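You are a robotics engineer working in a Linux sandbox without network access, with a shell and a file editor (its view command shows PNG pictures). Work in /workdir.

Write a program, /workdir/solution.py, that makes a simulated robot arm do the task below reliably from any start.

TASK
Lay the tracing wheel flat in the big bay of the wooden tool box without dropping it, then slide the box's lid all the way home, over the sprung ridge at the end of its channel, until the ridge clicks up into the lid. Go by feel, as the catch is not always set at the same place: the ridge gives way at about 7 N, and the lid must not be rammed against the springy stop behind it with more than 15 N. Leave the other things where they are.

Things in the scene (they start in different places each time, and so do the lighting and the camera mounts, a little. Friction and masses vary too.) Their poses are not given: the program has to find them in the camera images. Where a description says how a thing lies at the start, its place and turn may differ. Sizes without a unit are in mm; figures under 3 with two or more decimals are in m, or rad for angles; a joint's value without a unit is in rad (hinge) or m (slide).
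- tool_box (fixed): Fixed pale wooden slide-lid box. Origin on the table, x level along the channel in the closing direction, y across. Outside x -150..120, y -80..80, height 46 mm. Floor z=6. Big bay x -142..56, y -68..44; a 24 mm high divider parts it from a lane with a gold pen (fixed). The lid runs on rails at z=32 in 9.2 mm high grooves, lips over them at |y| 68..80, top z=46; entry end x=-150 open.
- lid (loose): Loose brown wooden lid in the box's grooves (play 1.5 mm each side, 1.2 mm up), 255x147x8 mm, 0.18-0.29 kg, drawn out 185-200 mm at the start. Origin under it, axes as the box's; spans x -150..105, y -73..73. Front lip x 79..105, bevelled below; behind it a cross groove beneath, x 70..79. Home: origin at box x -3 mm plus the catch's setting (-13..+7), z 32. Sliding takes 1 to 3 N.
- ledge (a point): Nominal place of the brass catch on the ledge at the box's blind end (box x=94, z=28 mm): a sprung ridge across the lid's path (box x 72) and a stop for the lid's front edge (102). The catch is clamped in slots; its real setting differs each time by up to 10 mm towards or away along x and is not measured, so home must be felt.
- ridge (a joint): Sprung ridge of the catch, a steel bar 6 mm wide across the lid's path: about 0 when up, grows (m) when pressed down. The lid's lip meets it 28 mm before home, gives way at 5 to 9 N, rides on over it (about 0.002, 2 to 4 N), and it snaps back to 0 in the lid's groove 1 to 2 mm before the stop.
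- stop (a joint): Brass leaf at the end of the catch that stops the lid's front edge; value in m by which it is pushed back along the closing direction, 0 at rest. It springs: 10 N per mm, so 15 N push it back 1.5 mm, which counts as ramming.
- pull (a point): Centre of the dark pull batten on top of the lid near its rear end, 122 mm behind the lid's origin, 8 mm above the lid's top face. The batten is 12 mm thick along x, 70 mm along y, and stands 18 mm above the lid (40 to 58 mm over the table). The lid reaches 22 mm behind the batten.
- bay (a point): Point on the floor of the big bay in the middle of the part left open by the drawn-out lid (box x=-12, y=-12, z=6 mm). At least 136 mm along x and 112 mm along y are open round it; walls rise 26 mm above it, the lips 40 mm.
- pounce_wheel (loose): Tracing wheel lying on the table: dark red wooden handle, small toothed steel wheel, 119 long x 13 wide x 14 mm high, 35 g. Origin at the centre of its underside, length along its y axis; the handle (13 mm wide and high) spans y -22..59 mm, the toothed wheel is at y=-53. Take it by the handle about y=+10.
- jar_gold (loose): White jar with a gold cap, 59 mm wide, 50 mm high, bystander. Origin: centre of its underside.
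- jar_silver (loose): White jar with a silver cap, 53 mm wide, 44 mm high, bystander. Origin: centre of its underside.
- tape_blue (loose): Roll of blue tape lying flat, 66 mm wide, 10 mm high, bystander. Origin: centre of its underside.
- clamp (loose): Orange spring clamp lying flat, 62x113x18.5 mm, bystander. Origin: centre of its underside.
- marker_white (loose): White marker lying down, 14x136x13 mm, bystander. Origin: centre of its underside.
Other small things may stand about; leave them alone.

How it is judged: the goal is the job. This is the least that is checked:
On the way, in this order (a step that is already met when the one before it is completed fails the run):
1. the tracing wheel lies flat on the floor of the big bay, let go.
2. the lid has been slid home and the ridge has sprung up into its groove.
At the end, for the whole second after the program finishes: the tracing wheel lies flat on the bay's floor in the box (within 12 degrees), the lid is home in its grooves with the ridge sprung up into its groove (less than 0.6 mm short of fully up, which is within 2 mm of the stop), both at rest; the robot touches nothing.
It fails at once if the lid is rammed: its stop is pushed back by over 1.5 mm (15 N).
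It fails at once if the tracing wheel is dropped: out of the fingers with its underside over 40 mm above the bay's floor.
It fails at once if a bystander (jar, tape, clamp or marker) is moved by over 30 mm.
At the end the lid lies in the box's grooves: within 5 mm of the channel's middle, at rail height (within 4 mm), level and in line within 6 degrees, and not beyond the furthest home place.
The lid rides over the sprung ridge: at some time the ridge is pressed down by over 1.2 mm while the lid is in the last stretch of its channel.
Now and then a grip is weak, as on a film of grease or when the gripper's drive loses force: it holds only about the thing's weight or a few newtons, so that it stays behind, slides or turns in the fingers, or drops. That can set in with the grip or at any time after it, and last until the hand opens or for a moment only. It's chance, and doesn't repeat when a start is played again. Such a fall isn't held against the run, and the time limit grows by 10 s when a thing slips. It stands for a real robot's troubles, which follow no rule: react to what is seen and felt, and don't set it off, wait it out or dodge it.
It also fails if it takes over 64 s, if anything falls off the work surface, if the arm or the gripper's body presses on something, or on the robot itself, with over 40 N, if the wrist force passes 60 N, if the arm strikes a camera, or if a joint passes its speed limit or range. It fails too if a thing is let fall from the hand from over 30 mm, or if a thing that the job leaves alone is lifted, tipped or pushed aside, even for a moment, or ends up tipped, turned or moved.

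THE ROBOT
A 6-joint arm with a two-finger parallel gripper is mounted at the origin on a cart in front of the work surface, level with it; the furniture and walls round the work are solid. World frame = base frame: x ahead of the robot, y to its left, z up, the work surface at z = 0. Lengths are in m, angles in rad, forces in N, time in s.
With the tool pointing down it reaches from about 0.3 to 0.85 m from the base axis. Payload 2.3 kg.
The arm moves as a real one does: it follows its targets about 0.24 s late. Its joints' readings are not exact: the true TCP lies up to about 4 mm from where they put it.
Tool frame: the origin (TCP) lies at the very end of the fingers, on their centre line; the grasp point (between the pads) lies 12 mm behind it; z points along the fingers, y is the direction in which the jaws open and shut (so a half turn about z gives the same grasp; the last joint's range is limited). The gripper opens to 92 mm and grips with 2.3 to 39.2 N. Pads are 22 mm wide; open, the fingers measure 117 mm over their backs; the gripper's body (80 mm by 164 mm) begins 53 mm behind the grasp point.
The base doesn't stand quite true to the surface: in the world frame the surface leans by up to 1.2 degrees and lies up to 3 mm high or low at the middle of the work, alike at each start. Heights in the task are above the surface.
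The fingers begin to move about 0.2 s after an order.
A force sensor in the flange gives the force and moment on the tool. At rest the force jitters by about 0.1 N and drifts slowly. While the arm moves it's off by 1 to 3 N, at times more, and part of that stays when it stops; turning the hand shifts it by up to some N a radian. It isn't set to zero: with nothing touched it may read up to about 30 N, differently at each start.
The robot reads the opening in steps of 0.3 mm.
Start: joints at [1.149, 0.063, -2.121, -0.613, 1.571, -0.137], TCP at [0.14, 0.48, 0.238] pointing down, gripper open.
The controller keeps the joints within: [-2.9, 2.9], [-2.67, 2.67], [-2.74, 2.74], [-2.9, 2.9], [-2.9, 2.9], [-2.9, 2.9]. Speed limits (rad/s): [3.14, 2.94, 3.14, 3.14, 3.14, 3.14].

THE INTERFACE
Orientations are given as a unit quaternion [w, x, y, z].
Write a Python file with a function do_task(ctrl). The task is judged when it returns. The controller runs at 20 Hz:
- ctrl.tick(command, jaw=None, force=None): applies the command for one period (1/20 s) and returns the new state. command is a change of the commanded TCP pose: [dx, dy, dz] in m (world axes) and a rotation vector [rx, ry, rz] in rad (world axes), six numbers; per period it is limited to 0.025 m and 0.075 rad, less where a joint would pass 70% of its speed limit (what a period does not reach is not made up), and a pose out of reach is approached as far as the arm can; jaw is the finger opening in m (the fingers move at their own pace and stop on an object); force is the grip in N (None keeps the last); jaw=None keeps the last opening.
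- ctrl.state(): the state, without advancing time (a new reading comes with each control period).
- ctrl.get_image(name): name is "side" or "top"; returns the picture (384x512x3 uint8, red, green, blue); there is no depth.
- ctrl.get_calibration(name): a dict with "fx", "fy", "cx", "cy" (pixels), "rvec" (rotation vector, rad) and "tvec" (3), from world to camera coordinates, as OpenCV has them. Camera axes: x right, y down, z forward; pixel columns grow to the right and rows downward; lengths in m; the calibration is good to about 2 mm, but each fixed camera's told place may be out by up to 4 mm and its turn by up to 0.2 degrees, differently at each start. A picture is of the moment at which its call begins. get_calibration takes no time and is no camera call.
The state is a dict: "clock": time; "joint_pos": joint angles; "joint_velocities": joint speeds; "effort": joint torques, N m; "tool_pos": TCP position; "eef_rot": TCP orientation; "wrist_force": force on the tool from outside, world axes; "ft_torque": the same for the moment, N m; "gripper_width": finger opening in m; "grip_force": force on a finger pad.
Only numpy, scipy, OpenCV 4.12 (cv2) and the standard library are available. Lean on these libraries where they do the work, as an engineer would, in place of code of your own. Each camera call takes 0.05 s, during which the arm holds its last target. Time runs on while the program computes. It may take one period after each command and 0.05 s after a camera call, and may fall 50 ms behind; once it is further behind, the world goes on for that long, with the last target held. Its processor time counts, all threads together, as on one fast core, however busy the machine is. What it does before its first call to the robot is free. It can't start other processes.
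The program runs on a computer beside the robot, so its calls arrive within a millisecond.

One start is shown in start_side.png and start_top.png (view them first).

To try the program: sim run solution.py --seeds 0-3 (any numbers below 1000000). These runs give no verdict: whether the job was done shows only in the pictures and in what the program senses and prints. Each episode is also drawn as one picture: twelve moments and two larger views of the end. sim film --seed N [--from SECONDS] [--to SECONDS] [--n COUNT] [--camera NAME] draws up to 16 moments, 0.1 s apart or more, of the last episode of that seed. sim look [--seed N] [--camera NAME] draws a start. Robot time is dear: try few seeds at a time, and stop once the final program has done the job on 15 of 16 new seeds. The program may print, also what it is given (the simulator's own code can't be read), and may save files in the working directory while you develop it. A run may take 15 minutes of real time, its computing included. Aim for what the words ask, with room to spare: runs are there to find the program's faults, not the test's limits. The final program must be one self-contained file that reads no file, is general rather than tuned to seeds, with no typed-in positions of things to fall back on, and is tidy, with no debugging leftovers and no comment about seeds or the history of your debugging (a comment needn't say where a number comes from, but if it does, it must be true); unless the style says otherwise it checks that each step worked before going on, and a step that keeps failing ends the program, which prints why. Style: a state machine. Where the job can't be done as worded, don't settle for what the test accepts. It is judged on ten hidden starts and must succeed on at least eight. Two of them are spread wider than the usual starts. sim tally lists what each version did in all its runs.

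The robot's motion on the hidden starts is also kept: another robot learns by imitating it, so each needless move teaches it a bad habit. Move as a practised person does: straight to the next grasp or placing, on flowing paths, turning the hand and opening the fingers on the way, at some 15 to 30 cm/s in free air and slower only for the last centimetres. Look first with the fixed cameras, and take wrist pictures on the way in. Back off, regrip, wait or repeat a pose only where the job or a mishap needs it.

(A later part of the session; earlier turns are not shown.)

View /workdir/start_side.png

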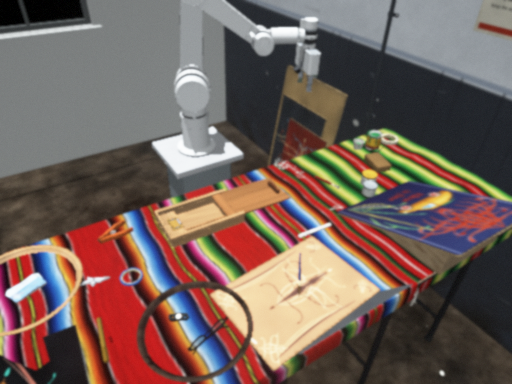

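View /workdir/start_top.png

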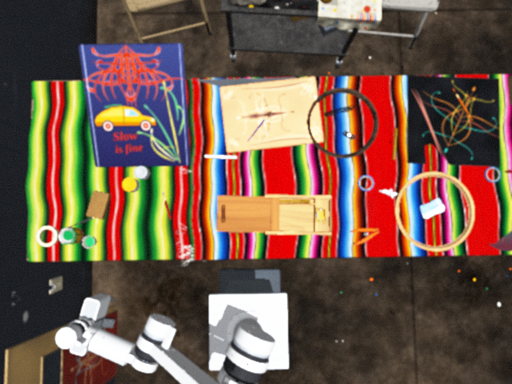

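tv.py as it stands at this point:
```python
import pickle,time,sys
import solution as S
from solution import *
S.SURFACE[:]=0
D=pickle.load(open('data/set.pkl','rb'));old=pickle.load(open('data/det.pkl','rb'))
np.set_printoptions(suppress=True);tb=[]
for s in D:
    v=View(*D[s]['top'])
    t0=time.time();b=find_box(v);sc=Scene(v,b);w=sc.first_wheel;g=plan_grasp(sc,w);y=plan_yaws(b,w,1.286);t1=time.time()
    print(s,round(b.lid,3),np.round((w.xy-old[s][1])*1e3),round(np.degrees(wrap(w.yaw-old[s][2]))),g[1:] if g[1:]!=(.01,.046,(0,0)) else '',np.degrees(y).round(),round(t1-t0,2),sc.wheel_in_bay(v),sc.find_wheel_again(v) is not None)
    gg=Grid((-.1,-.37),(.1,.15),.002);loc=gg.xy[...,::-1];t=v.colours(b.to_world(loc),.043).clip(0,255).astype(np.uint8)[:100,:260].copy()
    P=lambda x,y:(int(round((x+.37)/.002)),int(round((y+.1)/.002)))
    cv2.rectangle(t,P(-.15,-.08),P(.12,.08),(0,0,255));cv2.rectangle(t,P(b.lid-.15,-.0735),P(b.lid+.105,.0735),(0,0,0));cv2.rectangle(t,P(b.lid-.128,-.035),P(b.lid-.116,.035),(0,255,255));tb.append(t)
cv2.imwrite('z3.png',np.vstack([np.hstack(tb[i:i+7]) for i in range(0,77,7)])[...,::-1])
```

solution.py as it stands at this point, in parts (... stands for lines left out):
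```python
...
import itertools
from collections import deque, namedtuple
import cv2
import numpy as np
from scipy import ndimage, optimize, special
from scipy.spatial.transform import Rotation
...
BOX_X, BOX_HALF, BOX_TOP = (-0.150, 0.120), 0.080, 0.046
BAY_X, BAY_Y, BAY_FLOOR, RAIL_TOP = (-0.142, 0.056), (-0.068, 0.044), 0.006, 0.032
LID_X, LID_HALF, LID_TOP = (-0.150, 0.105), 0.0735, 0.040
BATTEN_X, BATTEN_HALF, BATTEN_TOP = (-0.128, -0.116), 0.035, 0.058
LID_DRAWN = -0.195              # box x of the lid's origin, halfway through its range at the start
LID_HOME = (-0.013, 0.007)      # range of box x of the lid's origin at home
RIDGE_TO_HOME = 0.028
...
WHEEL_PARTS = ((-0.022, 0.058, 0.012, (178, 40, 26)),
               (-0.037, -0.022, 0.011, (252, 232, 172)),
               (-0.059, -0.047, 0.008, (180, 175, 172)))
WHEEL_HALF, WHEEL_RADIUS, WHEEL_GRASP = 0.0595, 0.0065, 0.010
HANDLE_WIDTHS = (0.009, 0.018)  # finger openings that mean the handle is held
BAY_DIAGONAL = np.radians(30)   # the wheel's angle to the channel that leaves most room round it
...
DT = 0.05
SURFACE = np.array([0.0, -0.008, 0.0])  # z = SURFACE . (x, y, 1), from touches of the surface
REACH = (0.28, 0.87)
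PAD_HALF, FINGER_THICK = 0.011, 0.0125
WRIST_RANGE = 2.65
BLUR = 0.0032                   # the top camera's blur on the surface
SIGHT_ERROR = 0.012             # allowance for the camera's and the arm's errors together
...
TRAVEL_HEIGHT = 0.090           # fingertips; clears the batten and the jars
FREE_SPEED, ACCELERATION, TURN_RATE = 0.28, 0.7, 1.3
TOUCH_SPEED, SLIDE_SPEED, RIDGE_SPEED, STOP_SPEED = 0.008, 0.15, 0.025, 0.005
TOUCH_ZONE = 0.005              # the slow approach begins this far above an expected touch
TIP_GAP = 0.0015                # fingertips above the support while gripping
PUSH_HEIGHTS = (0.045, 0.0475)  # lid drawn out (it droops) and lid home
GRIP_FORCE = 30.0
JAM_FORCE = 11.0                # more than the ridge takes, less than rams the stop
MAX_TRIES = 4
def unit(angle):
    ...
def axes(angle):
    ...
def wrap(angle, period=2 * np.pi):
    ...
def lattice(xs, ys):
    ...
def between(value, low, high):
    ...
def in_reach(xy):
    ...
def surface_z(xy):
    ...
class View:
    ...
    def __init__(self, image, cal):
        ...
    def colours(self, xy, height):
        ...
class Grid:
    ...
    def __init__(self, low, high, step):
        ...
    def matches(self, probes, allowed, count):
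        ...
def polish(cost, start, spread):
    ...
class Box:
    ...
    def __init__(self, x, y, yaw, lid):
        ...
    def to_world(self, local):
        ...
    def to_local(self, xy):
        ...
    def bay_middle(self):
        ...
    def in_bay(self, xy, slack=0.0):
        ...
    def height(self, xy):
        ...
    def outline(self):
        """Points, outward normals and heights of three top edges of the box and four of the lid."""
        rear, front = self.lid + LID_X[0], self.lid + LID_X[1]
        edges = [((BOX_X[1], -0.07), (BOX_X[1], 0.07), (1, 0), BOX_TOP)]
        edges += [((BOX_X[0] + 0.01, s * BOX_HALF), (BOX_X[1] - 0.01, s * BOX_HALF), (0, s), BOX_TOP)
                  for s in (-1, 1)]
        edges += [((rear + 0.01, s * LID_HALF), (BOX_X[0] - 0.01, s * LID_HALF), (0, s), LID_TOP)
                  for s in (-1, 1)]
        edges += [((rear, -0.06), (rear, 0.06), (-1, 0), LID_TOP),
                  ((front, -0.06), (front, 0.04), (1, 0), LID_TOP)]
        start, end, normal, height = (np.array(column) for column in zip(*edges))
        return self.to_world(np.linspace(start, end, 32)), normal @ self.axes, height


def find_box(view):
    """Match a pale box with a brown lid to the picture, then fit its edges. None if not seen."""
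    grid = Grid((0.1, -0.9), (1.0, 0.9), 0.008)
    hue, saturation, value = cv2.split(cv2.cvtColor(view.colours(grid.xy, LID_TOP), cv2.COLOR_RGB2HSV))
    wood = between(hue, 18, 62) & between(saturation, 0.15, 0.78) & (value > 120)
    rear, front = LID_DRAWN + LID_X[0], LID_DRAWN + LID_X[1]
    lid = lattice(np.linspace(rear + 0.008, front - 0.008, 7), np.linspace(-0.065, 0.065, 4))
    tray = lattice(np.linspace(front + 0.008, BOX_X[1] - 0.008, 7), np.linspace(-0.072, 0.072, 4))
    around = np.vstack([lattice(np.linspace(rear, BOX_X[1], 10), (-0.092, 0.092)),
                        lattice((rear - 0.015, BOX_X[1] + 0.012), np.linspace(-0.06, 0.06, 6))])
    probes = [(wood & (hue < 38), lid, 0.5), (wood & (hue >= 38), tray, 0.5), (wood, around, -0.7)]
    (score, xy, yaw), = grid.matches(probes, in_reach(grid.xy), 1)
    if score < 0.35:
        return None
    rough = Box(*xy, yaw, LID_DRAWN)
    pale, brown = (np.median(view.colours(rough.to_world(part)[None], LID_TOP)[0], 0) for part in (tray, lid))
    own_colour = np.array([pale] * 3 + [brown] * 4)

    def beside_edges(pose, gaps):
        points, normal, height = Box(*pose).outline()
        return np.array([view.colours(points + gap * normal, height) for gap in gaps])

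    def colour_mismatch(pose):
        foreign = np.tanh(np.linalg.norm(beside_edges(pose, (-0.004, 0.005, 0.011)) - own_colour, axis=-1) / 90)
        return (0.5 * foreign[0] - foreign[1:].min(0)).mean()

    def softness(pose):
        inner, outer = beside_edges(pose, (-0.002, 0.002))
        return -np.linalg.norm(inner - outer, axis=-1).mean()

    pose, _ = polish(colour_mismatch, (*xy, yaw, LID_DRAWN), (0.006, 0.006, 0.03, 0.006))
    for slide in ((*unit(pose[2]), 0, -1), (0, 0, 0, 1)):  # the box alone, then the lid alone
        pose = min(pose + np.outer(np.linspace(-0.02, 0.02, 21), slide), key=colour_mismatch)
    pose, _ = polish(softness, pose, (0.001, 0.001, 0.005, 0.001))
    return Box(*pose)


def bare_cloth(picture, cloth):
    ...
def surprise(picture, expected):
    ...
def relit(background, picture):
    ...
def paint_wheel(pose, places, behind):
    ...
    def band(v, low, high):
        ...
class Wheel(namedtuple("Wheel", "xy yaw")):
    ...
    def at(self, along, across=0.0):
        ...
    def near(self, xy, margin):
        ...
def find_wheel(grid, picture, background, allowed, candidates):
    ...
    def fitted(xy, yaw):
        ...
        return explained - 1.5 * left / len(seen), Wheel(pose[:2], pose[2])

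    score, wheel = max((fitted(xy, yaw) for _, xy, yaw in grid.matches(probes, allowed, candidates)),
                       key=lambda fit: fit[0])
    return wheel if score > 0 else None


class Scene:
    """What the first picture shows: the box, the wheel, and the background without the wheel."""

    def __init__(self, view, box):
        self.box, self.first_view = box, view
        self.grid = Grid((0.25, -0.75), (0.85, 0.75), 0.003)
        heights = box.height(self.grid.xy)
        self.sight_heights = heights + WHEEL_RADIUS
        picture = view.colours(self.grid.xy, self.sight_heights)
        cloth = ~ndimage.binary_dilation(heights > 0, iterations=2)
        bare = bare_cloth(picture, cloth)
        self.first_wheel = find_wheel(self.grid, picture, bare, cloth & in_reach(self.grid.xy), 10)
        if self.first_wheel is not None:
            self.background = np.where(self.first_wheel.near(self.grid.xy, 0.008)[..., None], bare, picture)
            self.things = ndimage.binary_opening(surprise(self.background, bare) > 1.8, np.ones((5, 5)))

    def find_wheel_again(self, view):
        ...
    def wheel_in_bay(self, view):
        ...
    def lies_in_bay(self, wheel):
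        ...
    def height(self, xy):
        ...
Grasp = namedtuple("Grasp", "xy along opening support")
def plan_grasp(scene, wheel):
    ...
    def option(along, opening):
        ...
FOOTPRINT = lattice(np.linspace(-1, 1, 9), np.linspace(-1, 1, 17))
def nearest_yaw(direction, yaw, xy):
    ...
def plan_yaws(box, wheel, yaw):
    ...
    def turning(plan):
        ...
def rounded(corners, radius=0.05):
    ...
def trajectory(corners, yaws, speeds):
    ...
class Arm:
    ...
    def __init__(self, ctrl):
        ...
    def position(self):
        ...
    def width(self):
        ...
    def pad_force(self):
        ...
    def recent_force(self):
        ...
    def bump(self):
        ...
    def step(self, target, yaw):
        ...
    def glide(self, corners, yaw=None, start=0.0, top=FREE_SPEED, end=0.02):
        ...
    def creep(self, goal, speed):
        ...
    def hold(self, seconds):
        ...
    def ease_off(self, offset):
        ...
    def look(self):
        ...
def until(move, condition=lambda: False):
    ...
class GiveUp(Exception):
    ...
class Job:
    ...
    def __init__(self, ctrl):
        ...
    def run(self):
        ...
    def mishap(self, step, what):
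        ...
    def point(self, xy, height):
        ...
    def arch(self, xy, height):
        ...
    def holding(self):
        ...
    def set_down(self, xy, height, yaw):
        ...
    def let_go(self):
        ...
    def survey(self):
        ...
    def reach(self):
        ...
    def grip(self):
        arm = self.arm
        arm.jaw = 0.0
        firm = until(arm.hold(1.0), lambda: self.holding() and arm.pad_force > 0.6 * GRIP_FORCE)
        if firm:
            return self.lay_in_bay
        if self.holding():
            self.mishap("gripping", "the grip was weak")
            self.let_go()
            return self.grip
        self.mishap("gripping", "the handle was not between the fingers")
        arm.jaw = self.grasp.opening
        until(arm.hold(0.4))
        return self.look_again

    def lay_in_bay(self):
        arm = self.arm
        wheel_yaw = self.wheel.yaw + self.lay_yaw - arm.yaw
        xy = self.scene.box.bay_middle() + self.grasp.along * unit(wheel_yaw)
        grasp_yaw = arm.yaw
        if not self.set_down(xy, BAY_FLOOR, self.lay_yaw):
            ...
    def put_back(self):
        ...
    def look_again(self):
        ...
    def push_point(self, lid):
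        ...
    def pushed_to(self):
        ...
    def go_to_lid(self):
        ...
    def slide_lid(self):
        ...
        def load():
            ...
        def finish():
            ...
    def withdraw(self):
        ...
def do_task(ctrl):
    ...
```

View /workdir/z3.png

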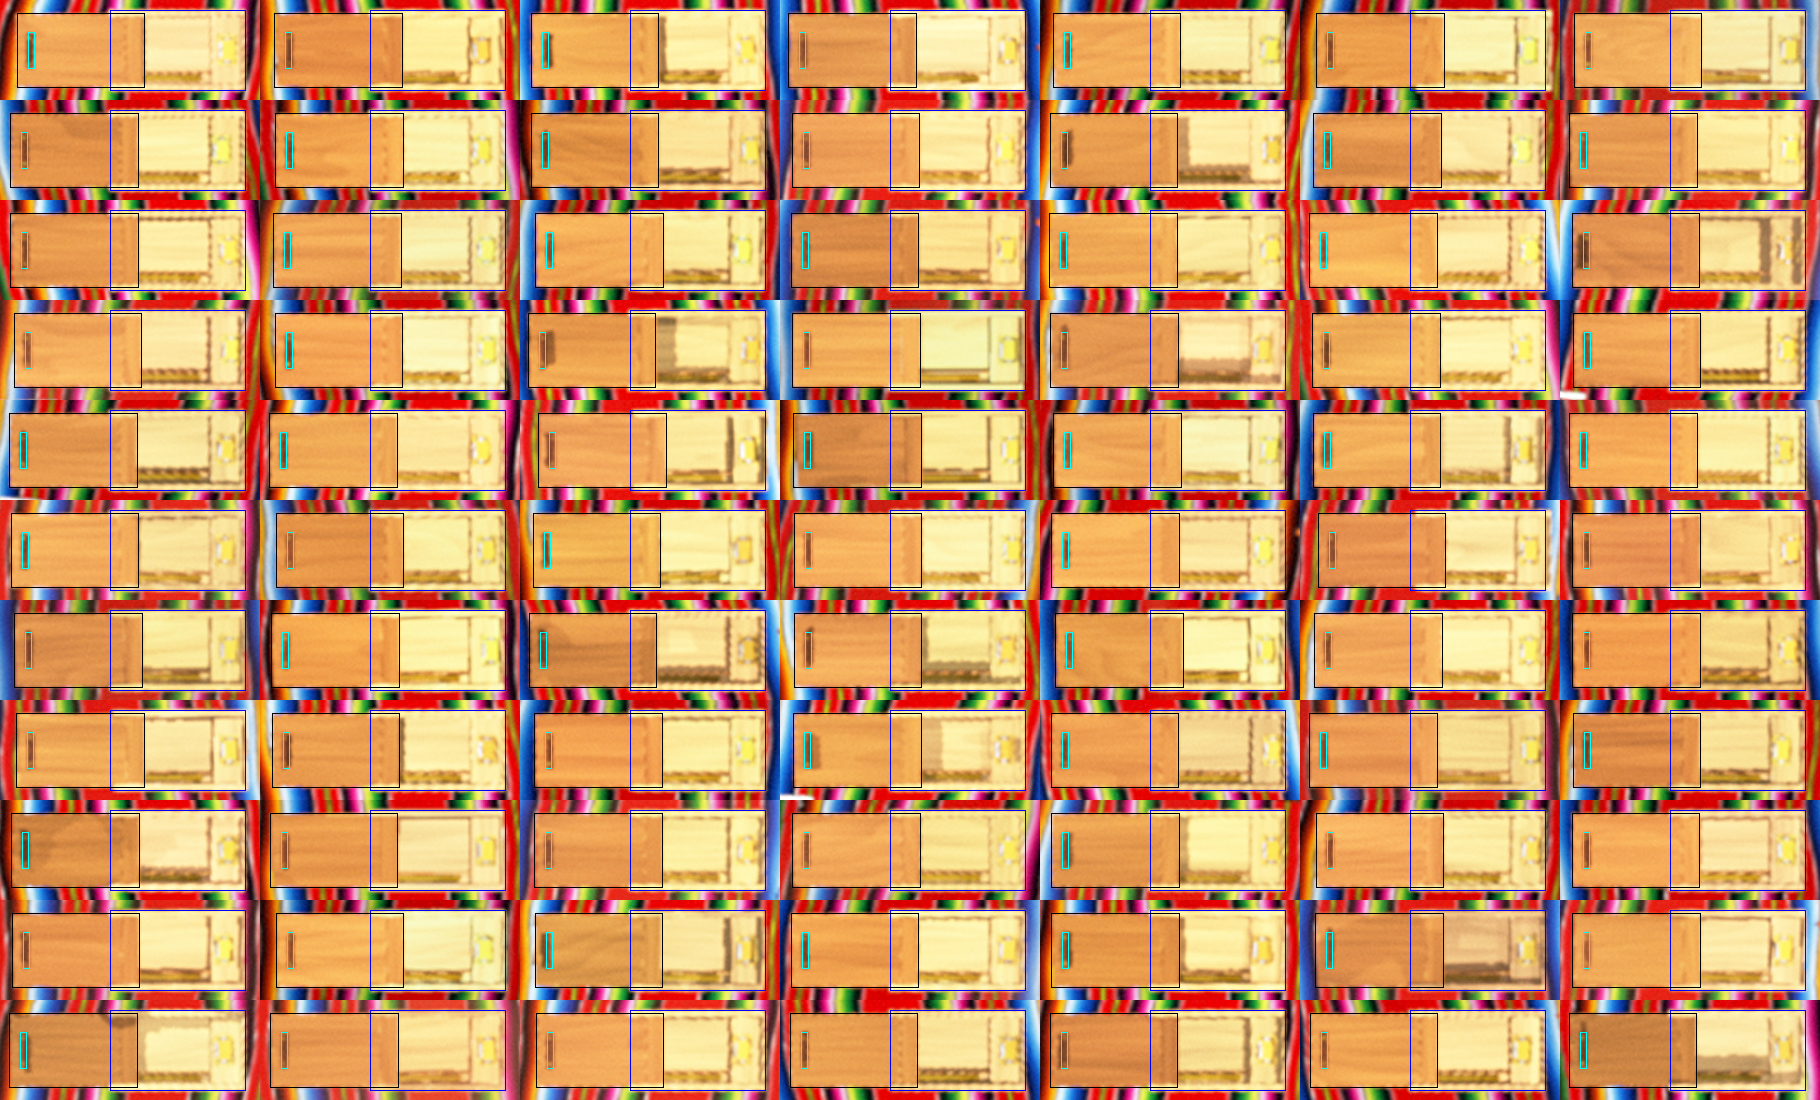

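```bash
cd /workdir; python3 - <<'E'
s=open('solution.py').read()
s=s.replace("three top edges of the box and four","five top edges of the box and four")
s=s.replace("""        edges += [((BOX_X[0] + 0.01, s""","""        edges += [((BOX_X[0], s * 0.072), (BOX_X[0], s * 0.076), (-1, 0), BOX_TOP) for s in (-1, 1)]
        edges += [((BOX_X[0] + 0.01, s""").replace("[pale] * 3","[pale] * 5")
s=s.replace("ndimage.binary_opening(surprise(self.background, bare) > 1.8, np.ones((5, 5)))","ndimage.binary_opening(surprise(self.background, bare) > 1.5, DISC)")
s=s.replace("class Scene:",'''DISC = cv2.getStructuringElement(cv2.MORPH_ELLIPSE, (11, 11))  # smaller patches are the cloth's pattern


class Scene:''')
open('solution.py','w').write(s)
t=open('tv.py').read()
t=t.replace("    print(s,round(b.lid,3),np.round((w.xy-old[s][1])*1e3),round(np.degrees(wrap(w.yaw-old[s][2]))),g[1:] if g[1:]!=(.01,.046,(0,0)) else '',np.degrees(y).round(),round(t1-t0,2),sc.wheel_in_bay(v),sc.find_wheel_again(v) is not None)",
"    print(s,round(b.lid,3),round(np.linalg.norm(w.xy-old[s][1])*1e3),g[1:] if g[1:]!=(.01,.046,(0,0)) else '',end=' | ')\n    if s in(11,14,20,23,59,74):p=sc.background.copy();p[sc.things]=p[sc.things]*.4+(150,0,150);tt.append(p[:,250:])")
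t=t.replace("tb=[]","tb=[];tt=[]")+"cv2.imwrite('z2.png',cv2.resize(np.vstack([np.hstack(tt[:3]),np.hstack(tt[3:])]).astype(np.uint8)[...,::-1],None,fx=2,fy=2))\n"
open('tv.py','w').write(t)
E
python3 tv.py
cat > tail.py <<'E'


import pickle, time, sys
_do = do_task
class _Spy:
    def __init__(s, c): s.c=c; s.log=[]; s.ims=[]; s.job=None
    def __getattr__(s, n): return getattr(s.c, n)
    def get_image(s, n):
        im=s.c.get_image(n); s.ims.append((s.c.state()['clock'],im)); return im
    def tick(s, cmd, jaw=None, force=None):
        f=sys._getframe()
        while f.f_back.f_code.co_name!='run': f=f.f_back
        tag=f.f_code.co_name
        jaw,force=_fault(s,tag,jaw,force)
        st=s.c.tick(cmd,jaw=jaw,force=force); s.log.append((tag,s.job.arm.target+cmd[:3],st)); return st
def _fault(s,tag,jaw,force): return jaw,force
def do_task(ctrl):
    s=_Spy(ctrl); s.job=j=Job(s)
    try: j.run()
    finally:
        b=j.scene.box
        name='/workdir/data/run_%d.pkl'%time.time_ns()
        pickle.dump(dict(log=s.log,ims=s.ims,cal=ctrl.get_calibration('top'),box=(*b.origin,b.yaw,b.lid),wheel=tuple(j.scene.first_wheel),ridge=j.ridge,zerr=j.z_error),open(name,'wb'))
        print(name)
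E
cat > an.py <<'E'
import pickle,sys,glob,itertools
from solution import *
np.set_printoptions(suppress=True,linewidth=200,precision=1)
fs=sorted(glob.glob('data/run_*'))[-int(sys.argv[1]):];tiles=[]
for f in fs:
    d=pickle.load(open(f,'rb'));b=Box(*d['box']);L=d['log']
    print(f[-10:],' '.join('%s@%.1f'%(k,next(g)[2]['clock']) for k,g in itertools.groupby(L,lambda l:l[0])),'end %.1f'%L[-1][2]['clock'])
    P=lambda *t:[l for l in L if l[0] in t]
    F=lambda ls:np.array([l[2]['wrist_force'] for l in ls])
    r=P('reach');g=P('grip');la=P('lay_in_bay');go=P('go_to_lid');sl=P('slide_lid','withdraw')
    pk=lambda a,c:np.linalg.norm(F(a[-3:]+c[:8])-np.median(F(a[-16:-6]),0),axis=1).max()
    lo=min(la[-20:],key=lambda l:l[2]['tool_pos'][2])[2]['tool_pos']
    print('   touch',r[-1][2]['tool_pos']*1e3,'zerr %.1f'%(d['zerr']*1e3),'gripz %.1f w %.1f'%((g[-1][2]['tool_pos'][2]-r[-1][2]['tool_pos'][2])*1e3,la[5][2]['gripper_width']*1e3),'F %.0f'%pk(r,g),'| lay',lo*1e3,'rel %.1f'%(1e3*(lo[2]-surface_z(lo[:2])-d['zerr']-.006)),'F %.0f'%(np.linalg.norm(F(la[-14:])-np.median(F(la[-22:-12]),0),axis=1).max()),'q6 %.2f'%max(abs(l[2]['joint_pos'][5]) for l in L))
    if sl:
        x=np.array([b.to_local(l[2]['tool_pos'][:2])[0]+.139 for l in sl])*1e3;pad=2*np.array([l[2]['grip_force'] for l in sl]);R=(d['ridge'] or 0)*1e3
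        m=lambda a,c:pad[(x>a)&(x<c)]
        print('   lid %.1f contact %.1f slide max %.1f ridge at %.1f pk %.1f ride %.1f click min %.1f stop at +%.1f pk %.1f'%(b.lid*1e3,x[np.argmax(pad>.3)],m(-300,R-5).max(),R,m(R-2,R+8).max(),np.median(m(R+9,R+20)),pad[:x.argmax()][x[:x.argmax()]>R+20].min(),x.max()-R,m(R+24,99).max()))
    for t,im in d['ims'][1:]:
        v=View(im,d['cal']);gg=Grid((-.1,-.16),(.1,.14),.001);tiles.append(np.uint8(v.colours(b.to_world(gg.xy[...,::-1]),.012))[:200,:300])
    if len(sys.argv)>2:
        for tag,p,st in L:
            if tag in sys.argv[2:]:print(tag,round(st['clock'],2),np.r_[b.to_local(p[:2]),p[2]]*1e3,np.r_[b.to_local(st['tool_pos'][:2]),st['tool_pos'][2]]*1e3,st['wrist_force']-L[0][2]['wrist_force'],round(st['gripper_width']*1e3,1),round(st['grip_force'],1))
while len(tiles)%4:tiles.append(tiles[0]*0)
cv2.imwrite('z1.png',np.vstack([np.hstack(tiles[i:i+4]) for i in range(0,len(tiles),4)])[...,::-1])
E
cat solution.py tail.py > dev.py; sim run dev.py --seeds 1-3; python3 an.py 3
```

View /workdir/z2.png

View /workdir/z1.png

```text
0 -0.184 0  | 1 -0.188 0  | 2 -0.195 0  | 3 -0.199 0  | 4 -0.192 0  | 5 -0.199 0  | 6 -0.191 0  | 7 -0.197 0  | 8 -0.186 0  | 9 -0.199 0  | 10 -0.195 0  | 11 -0.199 0 (np.float64(0.01), 0.038, (np.float64(0.0), np.float64(0.0))) | 12 -0.191 0  | 13 -0.2 0  | 14 -0.193 0 (np.float64(0.0), 0.046, (np.float64(0.0), np.float64(0.0))) | 15 -0.192 0  | 16 -0.187 0  | 17 -0.196 0  | 18 -0.199 0  | 19 -0.201 0  | 20 -0.193 0  | 21 -0.191 0  | 22 -0.189 0  | 23 -0.199 0  | 24 -0.192 0  | 25 -0.196 0  | 26 -0.194 0  | 27 -0.192 0  | 28 -0.199 0  | 29 -0.2 0  | 30 -0.187 0  | 31 -0.19 0  | 32 -0.191 0  | 33 -0.192 0  | 34 -0.2 0  | 35 -0.195 0  | 36 -0.186 0  | 37 -0.193 0  | 38 -0.19 0  | 39 -0.195 0  | 40 -0.194 0  | 41 -0.193 0  | 42 -0.19 0  | 43 -0.195 0  | 44 -0.2 0  | 45 -0.191 0  | 46 -0.187 0  | 47 -0.19 0  | 48 -0.194 0  | 49 -0.191 0  | 50 -0.195 0  | 51 -0.189 0  | 52 -0.192 0  | 53 -0.198 0  |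 54 -0.198 0  | 55 -0.193 0  | 56 -0.197 0  | 57 -0.197 0  | 58 -0.188 0  | 59 -0.19 0  | 60 -0.194 0  | 61 -0.187 0  | 62 -0.194 0  | 63 -0.196 0  | 64 -0.189 0  | 65 -0.188 0  | 66 -0.197 0  | 67 -0.194 0  | 68 -0.189 0  | 69 -0.193 0  | 70 -0.2 0  | 71 -0.199 0  | 72 -0.188 0  | 73 -0.197 0  | 74 -0.197 0  | 75 -0.197 0  | 76 -0.198 0  | 77 -0.197 0  | 78 -0.196 0  | 79 -0.201 0  | seed 1: ran (18.28 s, 0.48 s of it while the program computed)
  peaks (forces smoothed over 0.04 s; joint_speed as a share of its limit): {'wrist_N': 21.99, 'joint_speed': 0.28}
  printed:
    DBG -0.032118903387414424 -0.004268787026031073 None
    The wheel lies in the bay and the lid is home.
    /workdir/data/run_1799215673350076601.pkl
seed 2: ran (18.86 s, 0.46 s of it while the program computed)
  peaks (forces smoothed over 0.04 s; joint_speed as a share of its limit): {'wrist_N': 20.58, 'joint_speed': 0.33}
  printed:
    DBG -0.027586843377886482 8.717640748566804e-05 None
    The wheel lies in the bay and the lid is home.
    /workdir/data/run_1799215674011050054.pkl
seed 3: ran (17.59 s, 1.19 s of it while the program computed)
  peaks (forces smoothed over 0.04 s; joint_speed as a share of its limit): {'wrist_N': 16.87, 'joint_speed': 0.43}
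  printed:
    11.4 s, laying down: the wheel was not seen lying in the bay.
    13.1 s, looking: the tracing wheel was not seen.
    14.1 s, looking: the tracing wheel was not seen.
    15.1 s, looking: the tracing wheel was not seen.
    Giving up: looking failed 4 times; the last time the tracing wheel was not seen.
    /workdir/data/run_1799215672777722262.pkl
seed 1 drawn, picture: /workdir/pics/film_8_1.png
seed 2 drawn, picture: /workdir/pics/film_8_2.png
seed 3 drawn, picture: /workdir/pics/film_8_3.png
3 run
722262.pkl reach@0.5 grip@4.4 lay_in_bay@4.9 go_to_lid@9.4 look_again@11.5 end 16.1
   touch [573.9 360.1  -4.7] zerr -1.7 gripz 2.5 w 13.1 F 19 | lay [ 454.1 -226.2    9.2] rel 3.1 F 11 q6 1.68
076601.pkl reach@0.6 grip@3.7 lay_in_bay@4.2 go_to_lid@9.0 slide_lid@11.1 withdraw@16.1 end 17.0
   touch [457.4 424.9  -2.6] zerr 0.9 gripz 2.3 w 13.1 F 22 | lay [ 413.8 -186.9    9.7] rel 1.4 F 12 q6 1.89
   lid -188.7 contact -173.1 slide max 4.2 ridge at -32.1 pk 5.6 ride 2.3 click min 0.0 stop at +28.0 pk 4.4
050054.pkl reach@0.6 grip@3.8 lay_in_bay@4.3 go_to_lid@9.3 slide_lid@11.5 withdraw@16.7 end 17.6
   touch [463.9 390.9  -2.8] zerr 0.4 gripz 2.3 w 13.1 F 22 | lay [ 517.6 -235.1    7.8] rel -0.5 F 6 q6 1.58
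   lid -194.6 contact -186.2 slide max 6.0 ridge at -27.6 pk 5.4 ride 2.4 click min 0.0 stop at +27.9 pk 5.2
```

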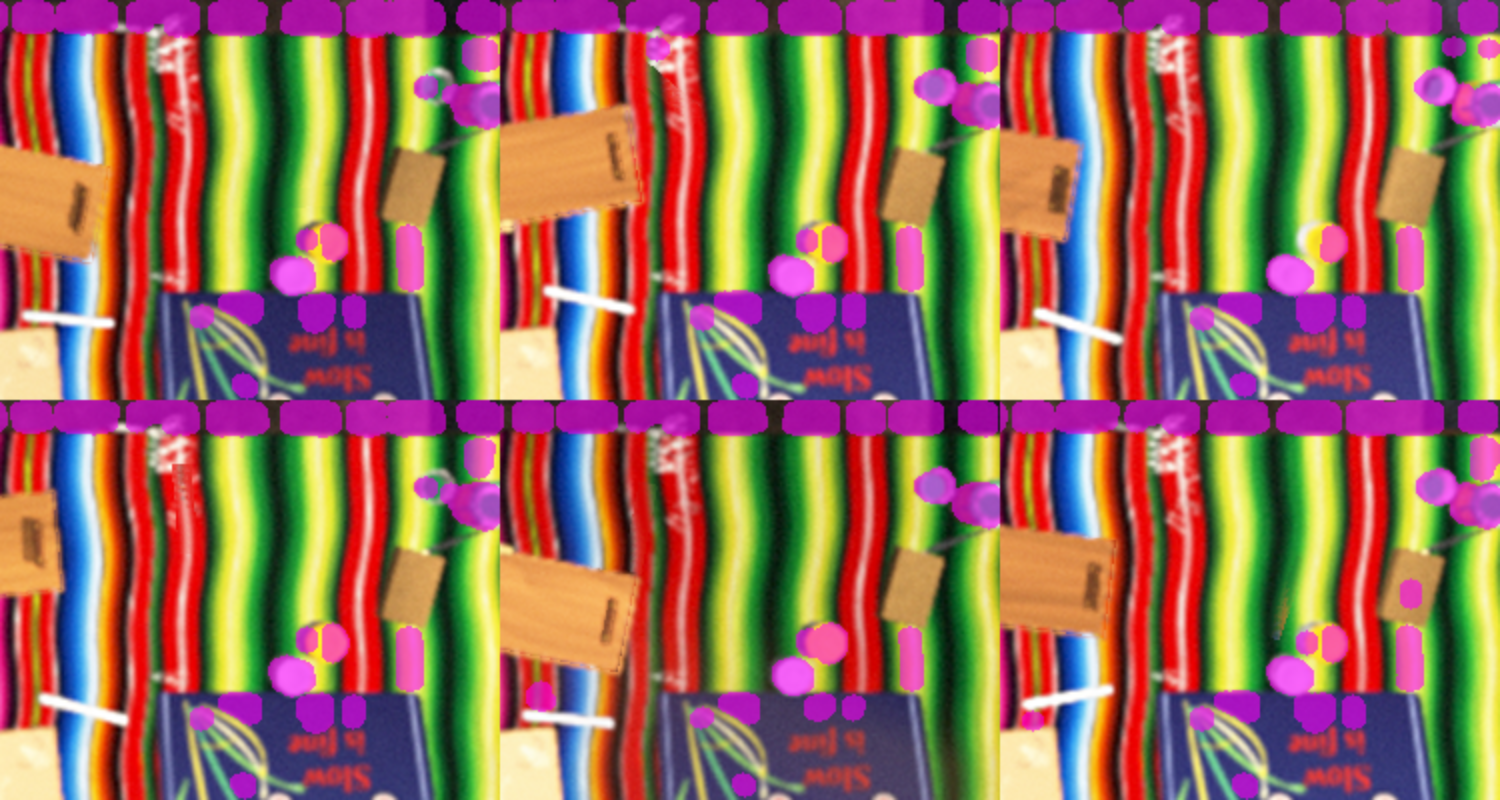

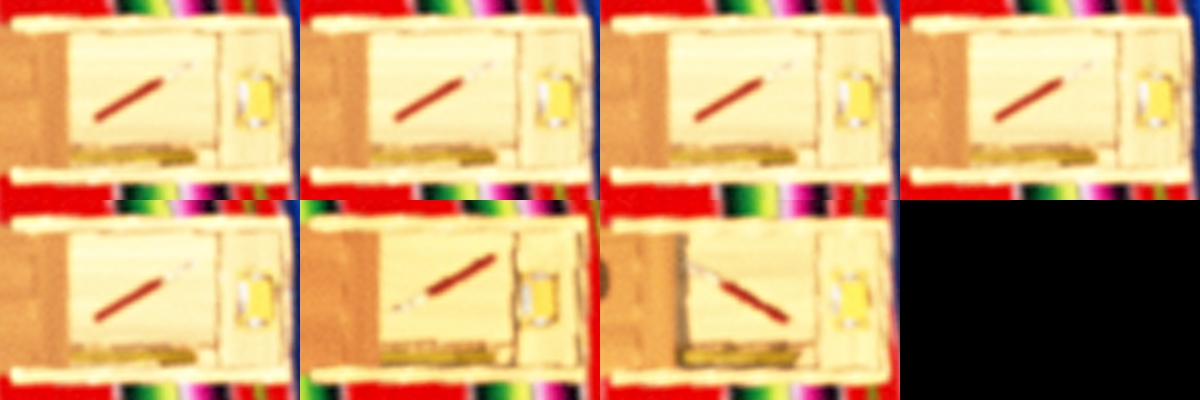

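```bash
cd /workdir; cat > t2.py <<'E'
import pickle,glob
from solution import *
np.set_printoptions(suppress=True,linewidth=200,precision=1)
for f in sorted(glob.glob('data/run_*')):
    d=pickle.load(open(f,'rb'));b=Box(*d['box']);v=View(d['ims'][1][1],d['cal'])
    g=Grid(b.bay_middle()-.04,b.bay_middle()+.04,.001);p=v.colours(g.xy,.012);dark=p[...,1]<150
    P=g.xy[dark];c=P.mean(0);u=np.linalg.svd(P-c,full_matrices=False)[2]
    print(v.colours(c+np.linspace(-.015,.015,7)[:,None,None]*u[0]+np.arange(-.012,.0121,.002)[None,:,None]*u[1],.012).mean(0).T)
E
python3 t2.py
```

```text
[[254.8 254.6 252.1 242.3 223.  201.7 193.2 203.5 224.6 243.5 253.1 254.8 254.9]
 [243.8 239.4 223.4 189.4 138.4  89.   70.2  91.7 140.2 191.8 227.3 242.3 245.7]
 [181.2 171.  152.1 124.6  89.5  57.3  45.3  58.9  90.6 127.7 158.7 176.9 184.6]]
[[255.  254.7 252.  238.2 214.4 193.6 187.1 198.  219.3 239.2 250.3 254.1 254.6]
 [244.3 239.5 222.8 185.6 133.1  84.9  61.   74.6 119.3 170.9 210.3 231.7 239.7]
 [162.9 153.7 135.5 107.   74.2  47.8  35.5  43.1  69.4 101.3 127.7 145.8 156.8]]
[[255.  254.8 251.3 235.4 208.2 187.7 188.4 205.4 228.3 244.7 252.  254.7 255. ]
 [245.5 239.9 221.4 183.3 127.5  76.8  60.1  81.2 130.4 182.  219.5 239.3 245.5]
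 [172.1 160.4 140.7 111.9  75.7  45.5  36.3  48.8  78.5 111.3 139.5 160.6 172.3]]
```

```bash
cd /workdir; cat > t2.py <<'E'
import pickle,glob
import solution as S
from solution import *
np.set_printoptions(suppress=True,linewidth=200,precision=3)
op=S.polish;om=Grid.matches
for f in sorted(glob.glob('data/run_*')):
    d=pickle.load(open(f,'rb'));b=Box(*d['box']);v=View(d['ims'][1][1],d['cal'])
    Grid.matches=om
    sc=Scene(View(d['ims'][0][1],d['cal']),b)
    def m(*a):
        r=om(*a);print([(round(x[0],2),b.to_local(x[1]),round(np.degrees(x[2]-b.yaw))) for x in r[:3]]);return r
    Grid.matches=m
    print(sc.wheel_in_bay(v),sc.find_wheel_again(v))
E
python3 t2.py
```

```text
[(np.float32(2.28), array([-0.047,  0.009]), -32)]
[(np.float32(2.32), array([-0.017, -0.009]), -212), (np.float32(2.3), array([-0.046,  0.01 ]), -32), (np.float32(-0.0), array([-1.008, -0.173]), -237)]
False None
[(np.float32(3.0), array([-0.016, -0.016]), -28)]
[(np.float32(2.88), array([-0.015, -0.017]), -28), (np.float32(2.49), array([ 0.017, -0.034]), -208), (np.float32(-0.0), array([ 0.55 , -0.205]), -148)]
True Wheel(xy=array([ 0.412, -0.178]), yaw=np.float64(4.2714211283431975))
[(np.float32(2.9), array([-0.021, -0.007]), 27)]
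[(np.float32(2.84), array([-0.021, -0.006]), 27), (np.float32(2.68), array([0.01, 0.01]), -148), (np.float32(0.12), array([-0.337, -0.113]), -88)]
True Wheel(xy=array([ 0.515, -0.221]), yaw=np.float64(5.295645009553528))
```

```bash
cd /workdir; cat > t3.py <<'E'
import pickle,glob
import solution as S
from solution import *
np.set_printoptions(suppress=True,linewidth=200,precision=3)
d=pickle.load(open(sorted(glob.glob('data/run_*'))[0],'rb'));b=Box(*d['box']);v=View(d['ims'][1][1],d['cal']);v0=View(d['ims'][0][1],d['cal'])
g=Grid(b.bay_middle()-.1,b.bay_middle()+.1,.003);p=v.colours(g.xy,.012);e=v0.colours(g.xy,.012);r=relit(e,p)
pose=np.r_[b.to_world([-.017,-.009]),b.yaw+np.radians(148)]
pa=paint_wheel(pose,g.xy.reshape(-1,2),r.reshape(-1,3)).reshape(p.shape)
n=Wheel(pose[:2],pose[2]).near(g.xy,.014);print(surprise(p,r)[n].sum(),surprise(p,pa)[n].sum(),n.sum())
cv2.imwrite('z1.png',cv2.resize(np.hstack([p,r,pa,abs(p-pa)*3]).clip(0,255).astype(np.uint8)[...,::-1],None,fx=6,fy=6,interpolation=0))
E
python3 t3.py
```

View /workdir/z1.png

```text
521.94183 456.4710508497984 670
```

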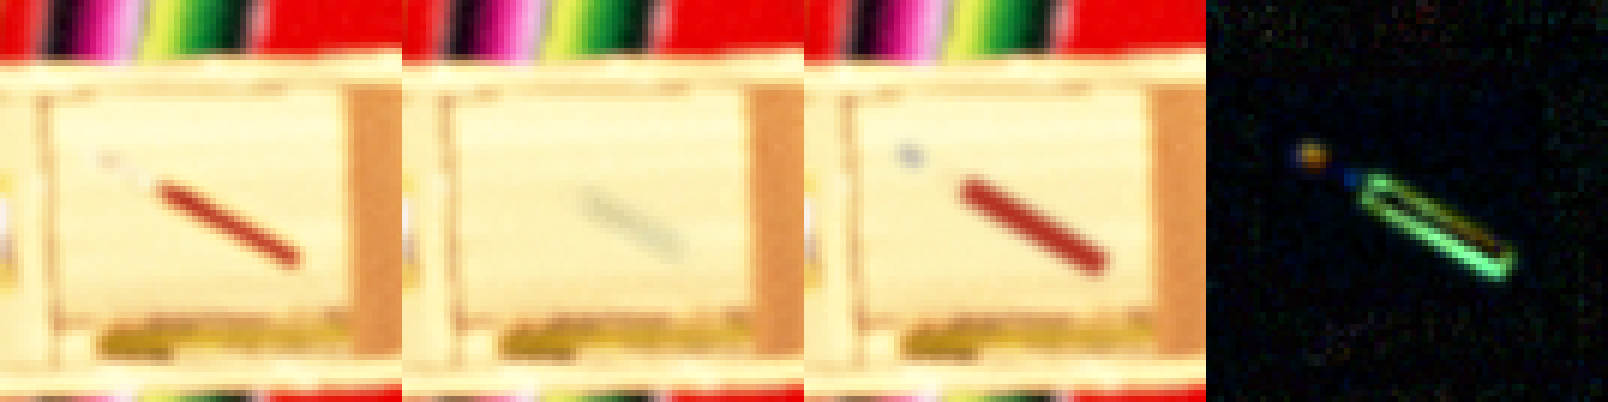

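```bash
cd /workdir; cat > t4.py <<'E'
import pickle,glob
import solution as S
from solution import *
np.set_printoptions(suppress=True,linewidth=200,precision=3)
S.SURFACE[:]=0
D=pickle.load(open('data/set.pkl','rb'));items=[]
for s in range(0,80,2):
    v=View(*D[s]['top']);sc=Scene(v,find_box(v));w=sc.first_wheel;n=w.near(sc.grid.xy,.007)
    items.append([np.r_[w.xy,w.yaw],sc.grid.xy[n],v.colours(sc.grid.xy,sc.sight_heights)[n],sc.background[n]])
for f,(x,y,a) in zip(sorted(glob.glob('data/run_*')),[(-.017,-.009,148),(-.016,-.016,-28),(-.021,-.007,27)]):
    d=pickle.load(open(f,'rb'));b=Box(*d['box']);v=View(d['ims'][1][1],d['cal']);v0=View(d['ims'][0][1],d['cal'])
    g=Grid(b.bay_middle()-.1,b.bay_middle()+.1,.003);pose=np.r_[b.to_world([x,y]),b.yaw+np.radians(a)];n=Wheel(pose[:2],pose[2]).near(g.xy,.009)
    items+= [[pose,g.xy[n],v.colours(g.xy,.012)[n],v0.colours(g.xy,.012)[n]]]*3
def paint(q,pose,pl,be):
    al,ac=((pl-pose[:2])@axes(pose[2]).T).T*1e3;G=q[0];band=lambda v,a,b:special.ndtr((v-a)/q[1])-special.ndtr((v-b)/q[1])
    o=be**G
    for lo,hi,w,c in((-22,q[2],q[3],q[4:7]),(q[7],-22,q[8],q[9:12]),(q[12],q[13],q[14],q[15:18])):
        o=o+(band(al,lo,hi)*band(ac,-w/2,w/2))[:,None]*(abs(c)**G-be**G)
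    return np.maximum(o,0)**(1/G)
q=np.array([1.5,3.2,58,12,178,40,26,-37,11,252,232,172,-59,-47,8,180,175,172.])
for it in range(4):
    for I in items:I[0]=polish(lambda p:surprise(I[2],paint(q,p,I[1],I[3])).sum(),I[0],(.001,.001,.02))[0]
    r=optimize.least_squares(lambda q:np.concatenate([(I[2]-paint(q,I[0],I[1],I[3])).ravel() for I in items]),q,loss='soft_l1',f_scale=12,x_scale='jac',max_nfev=15);q=r.x;print(q,r.fun.std())
E
python3 t4.py
```

```text
[  1.721   2.927  56.837  10.88  181.235  42.575  27.141 -37.364   8.619 251.682 242.097 187.96  -58.637 -44.457   4.937 194.958 175.646 173.513] 11.95872702842001
[  1.73    2.913  56.766  10.836 181.354  42.61   27.057 -37.435   8.469 252.332 242.864 188.94  -58.477 -44.361   4.798 194.588 174.588 174.226] 11.817486895916549
[  1.73    2.913  56.747  10.834 181.367  42.608  27.051 -37.458   8.462 252.307 242.805 188.923 -58.459 -44.381   4.791 194.57  174.508 174.304] 11.818236756593516
[  1.73    2.913  56.737  10.834 181.367  42.607  27.049 -37.464   8.463 252.277 242.738 188.858 -58.461 -44.382   4.79  194.579 174.505 174.311] 11.818997659564618
```

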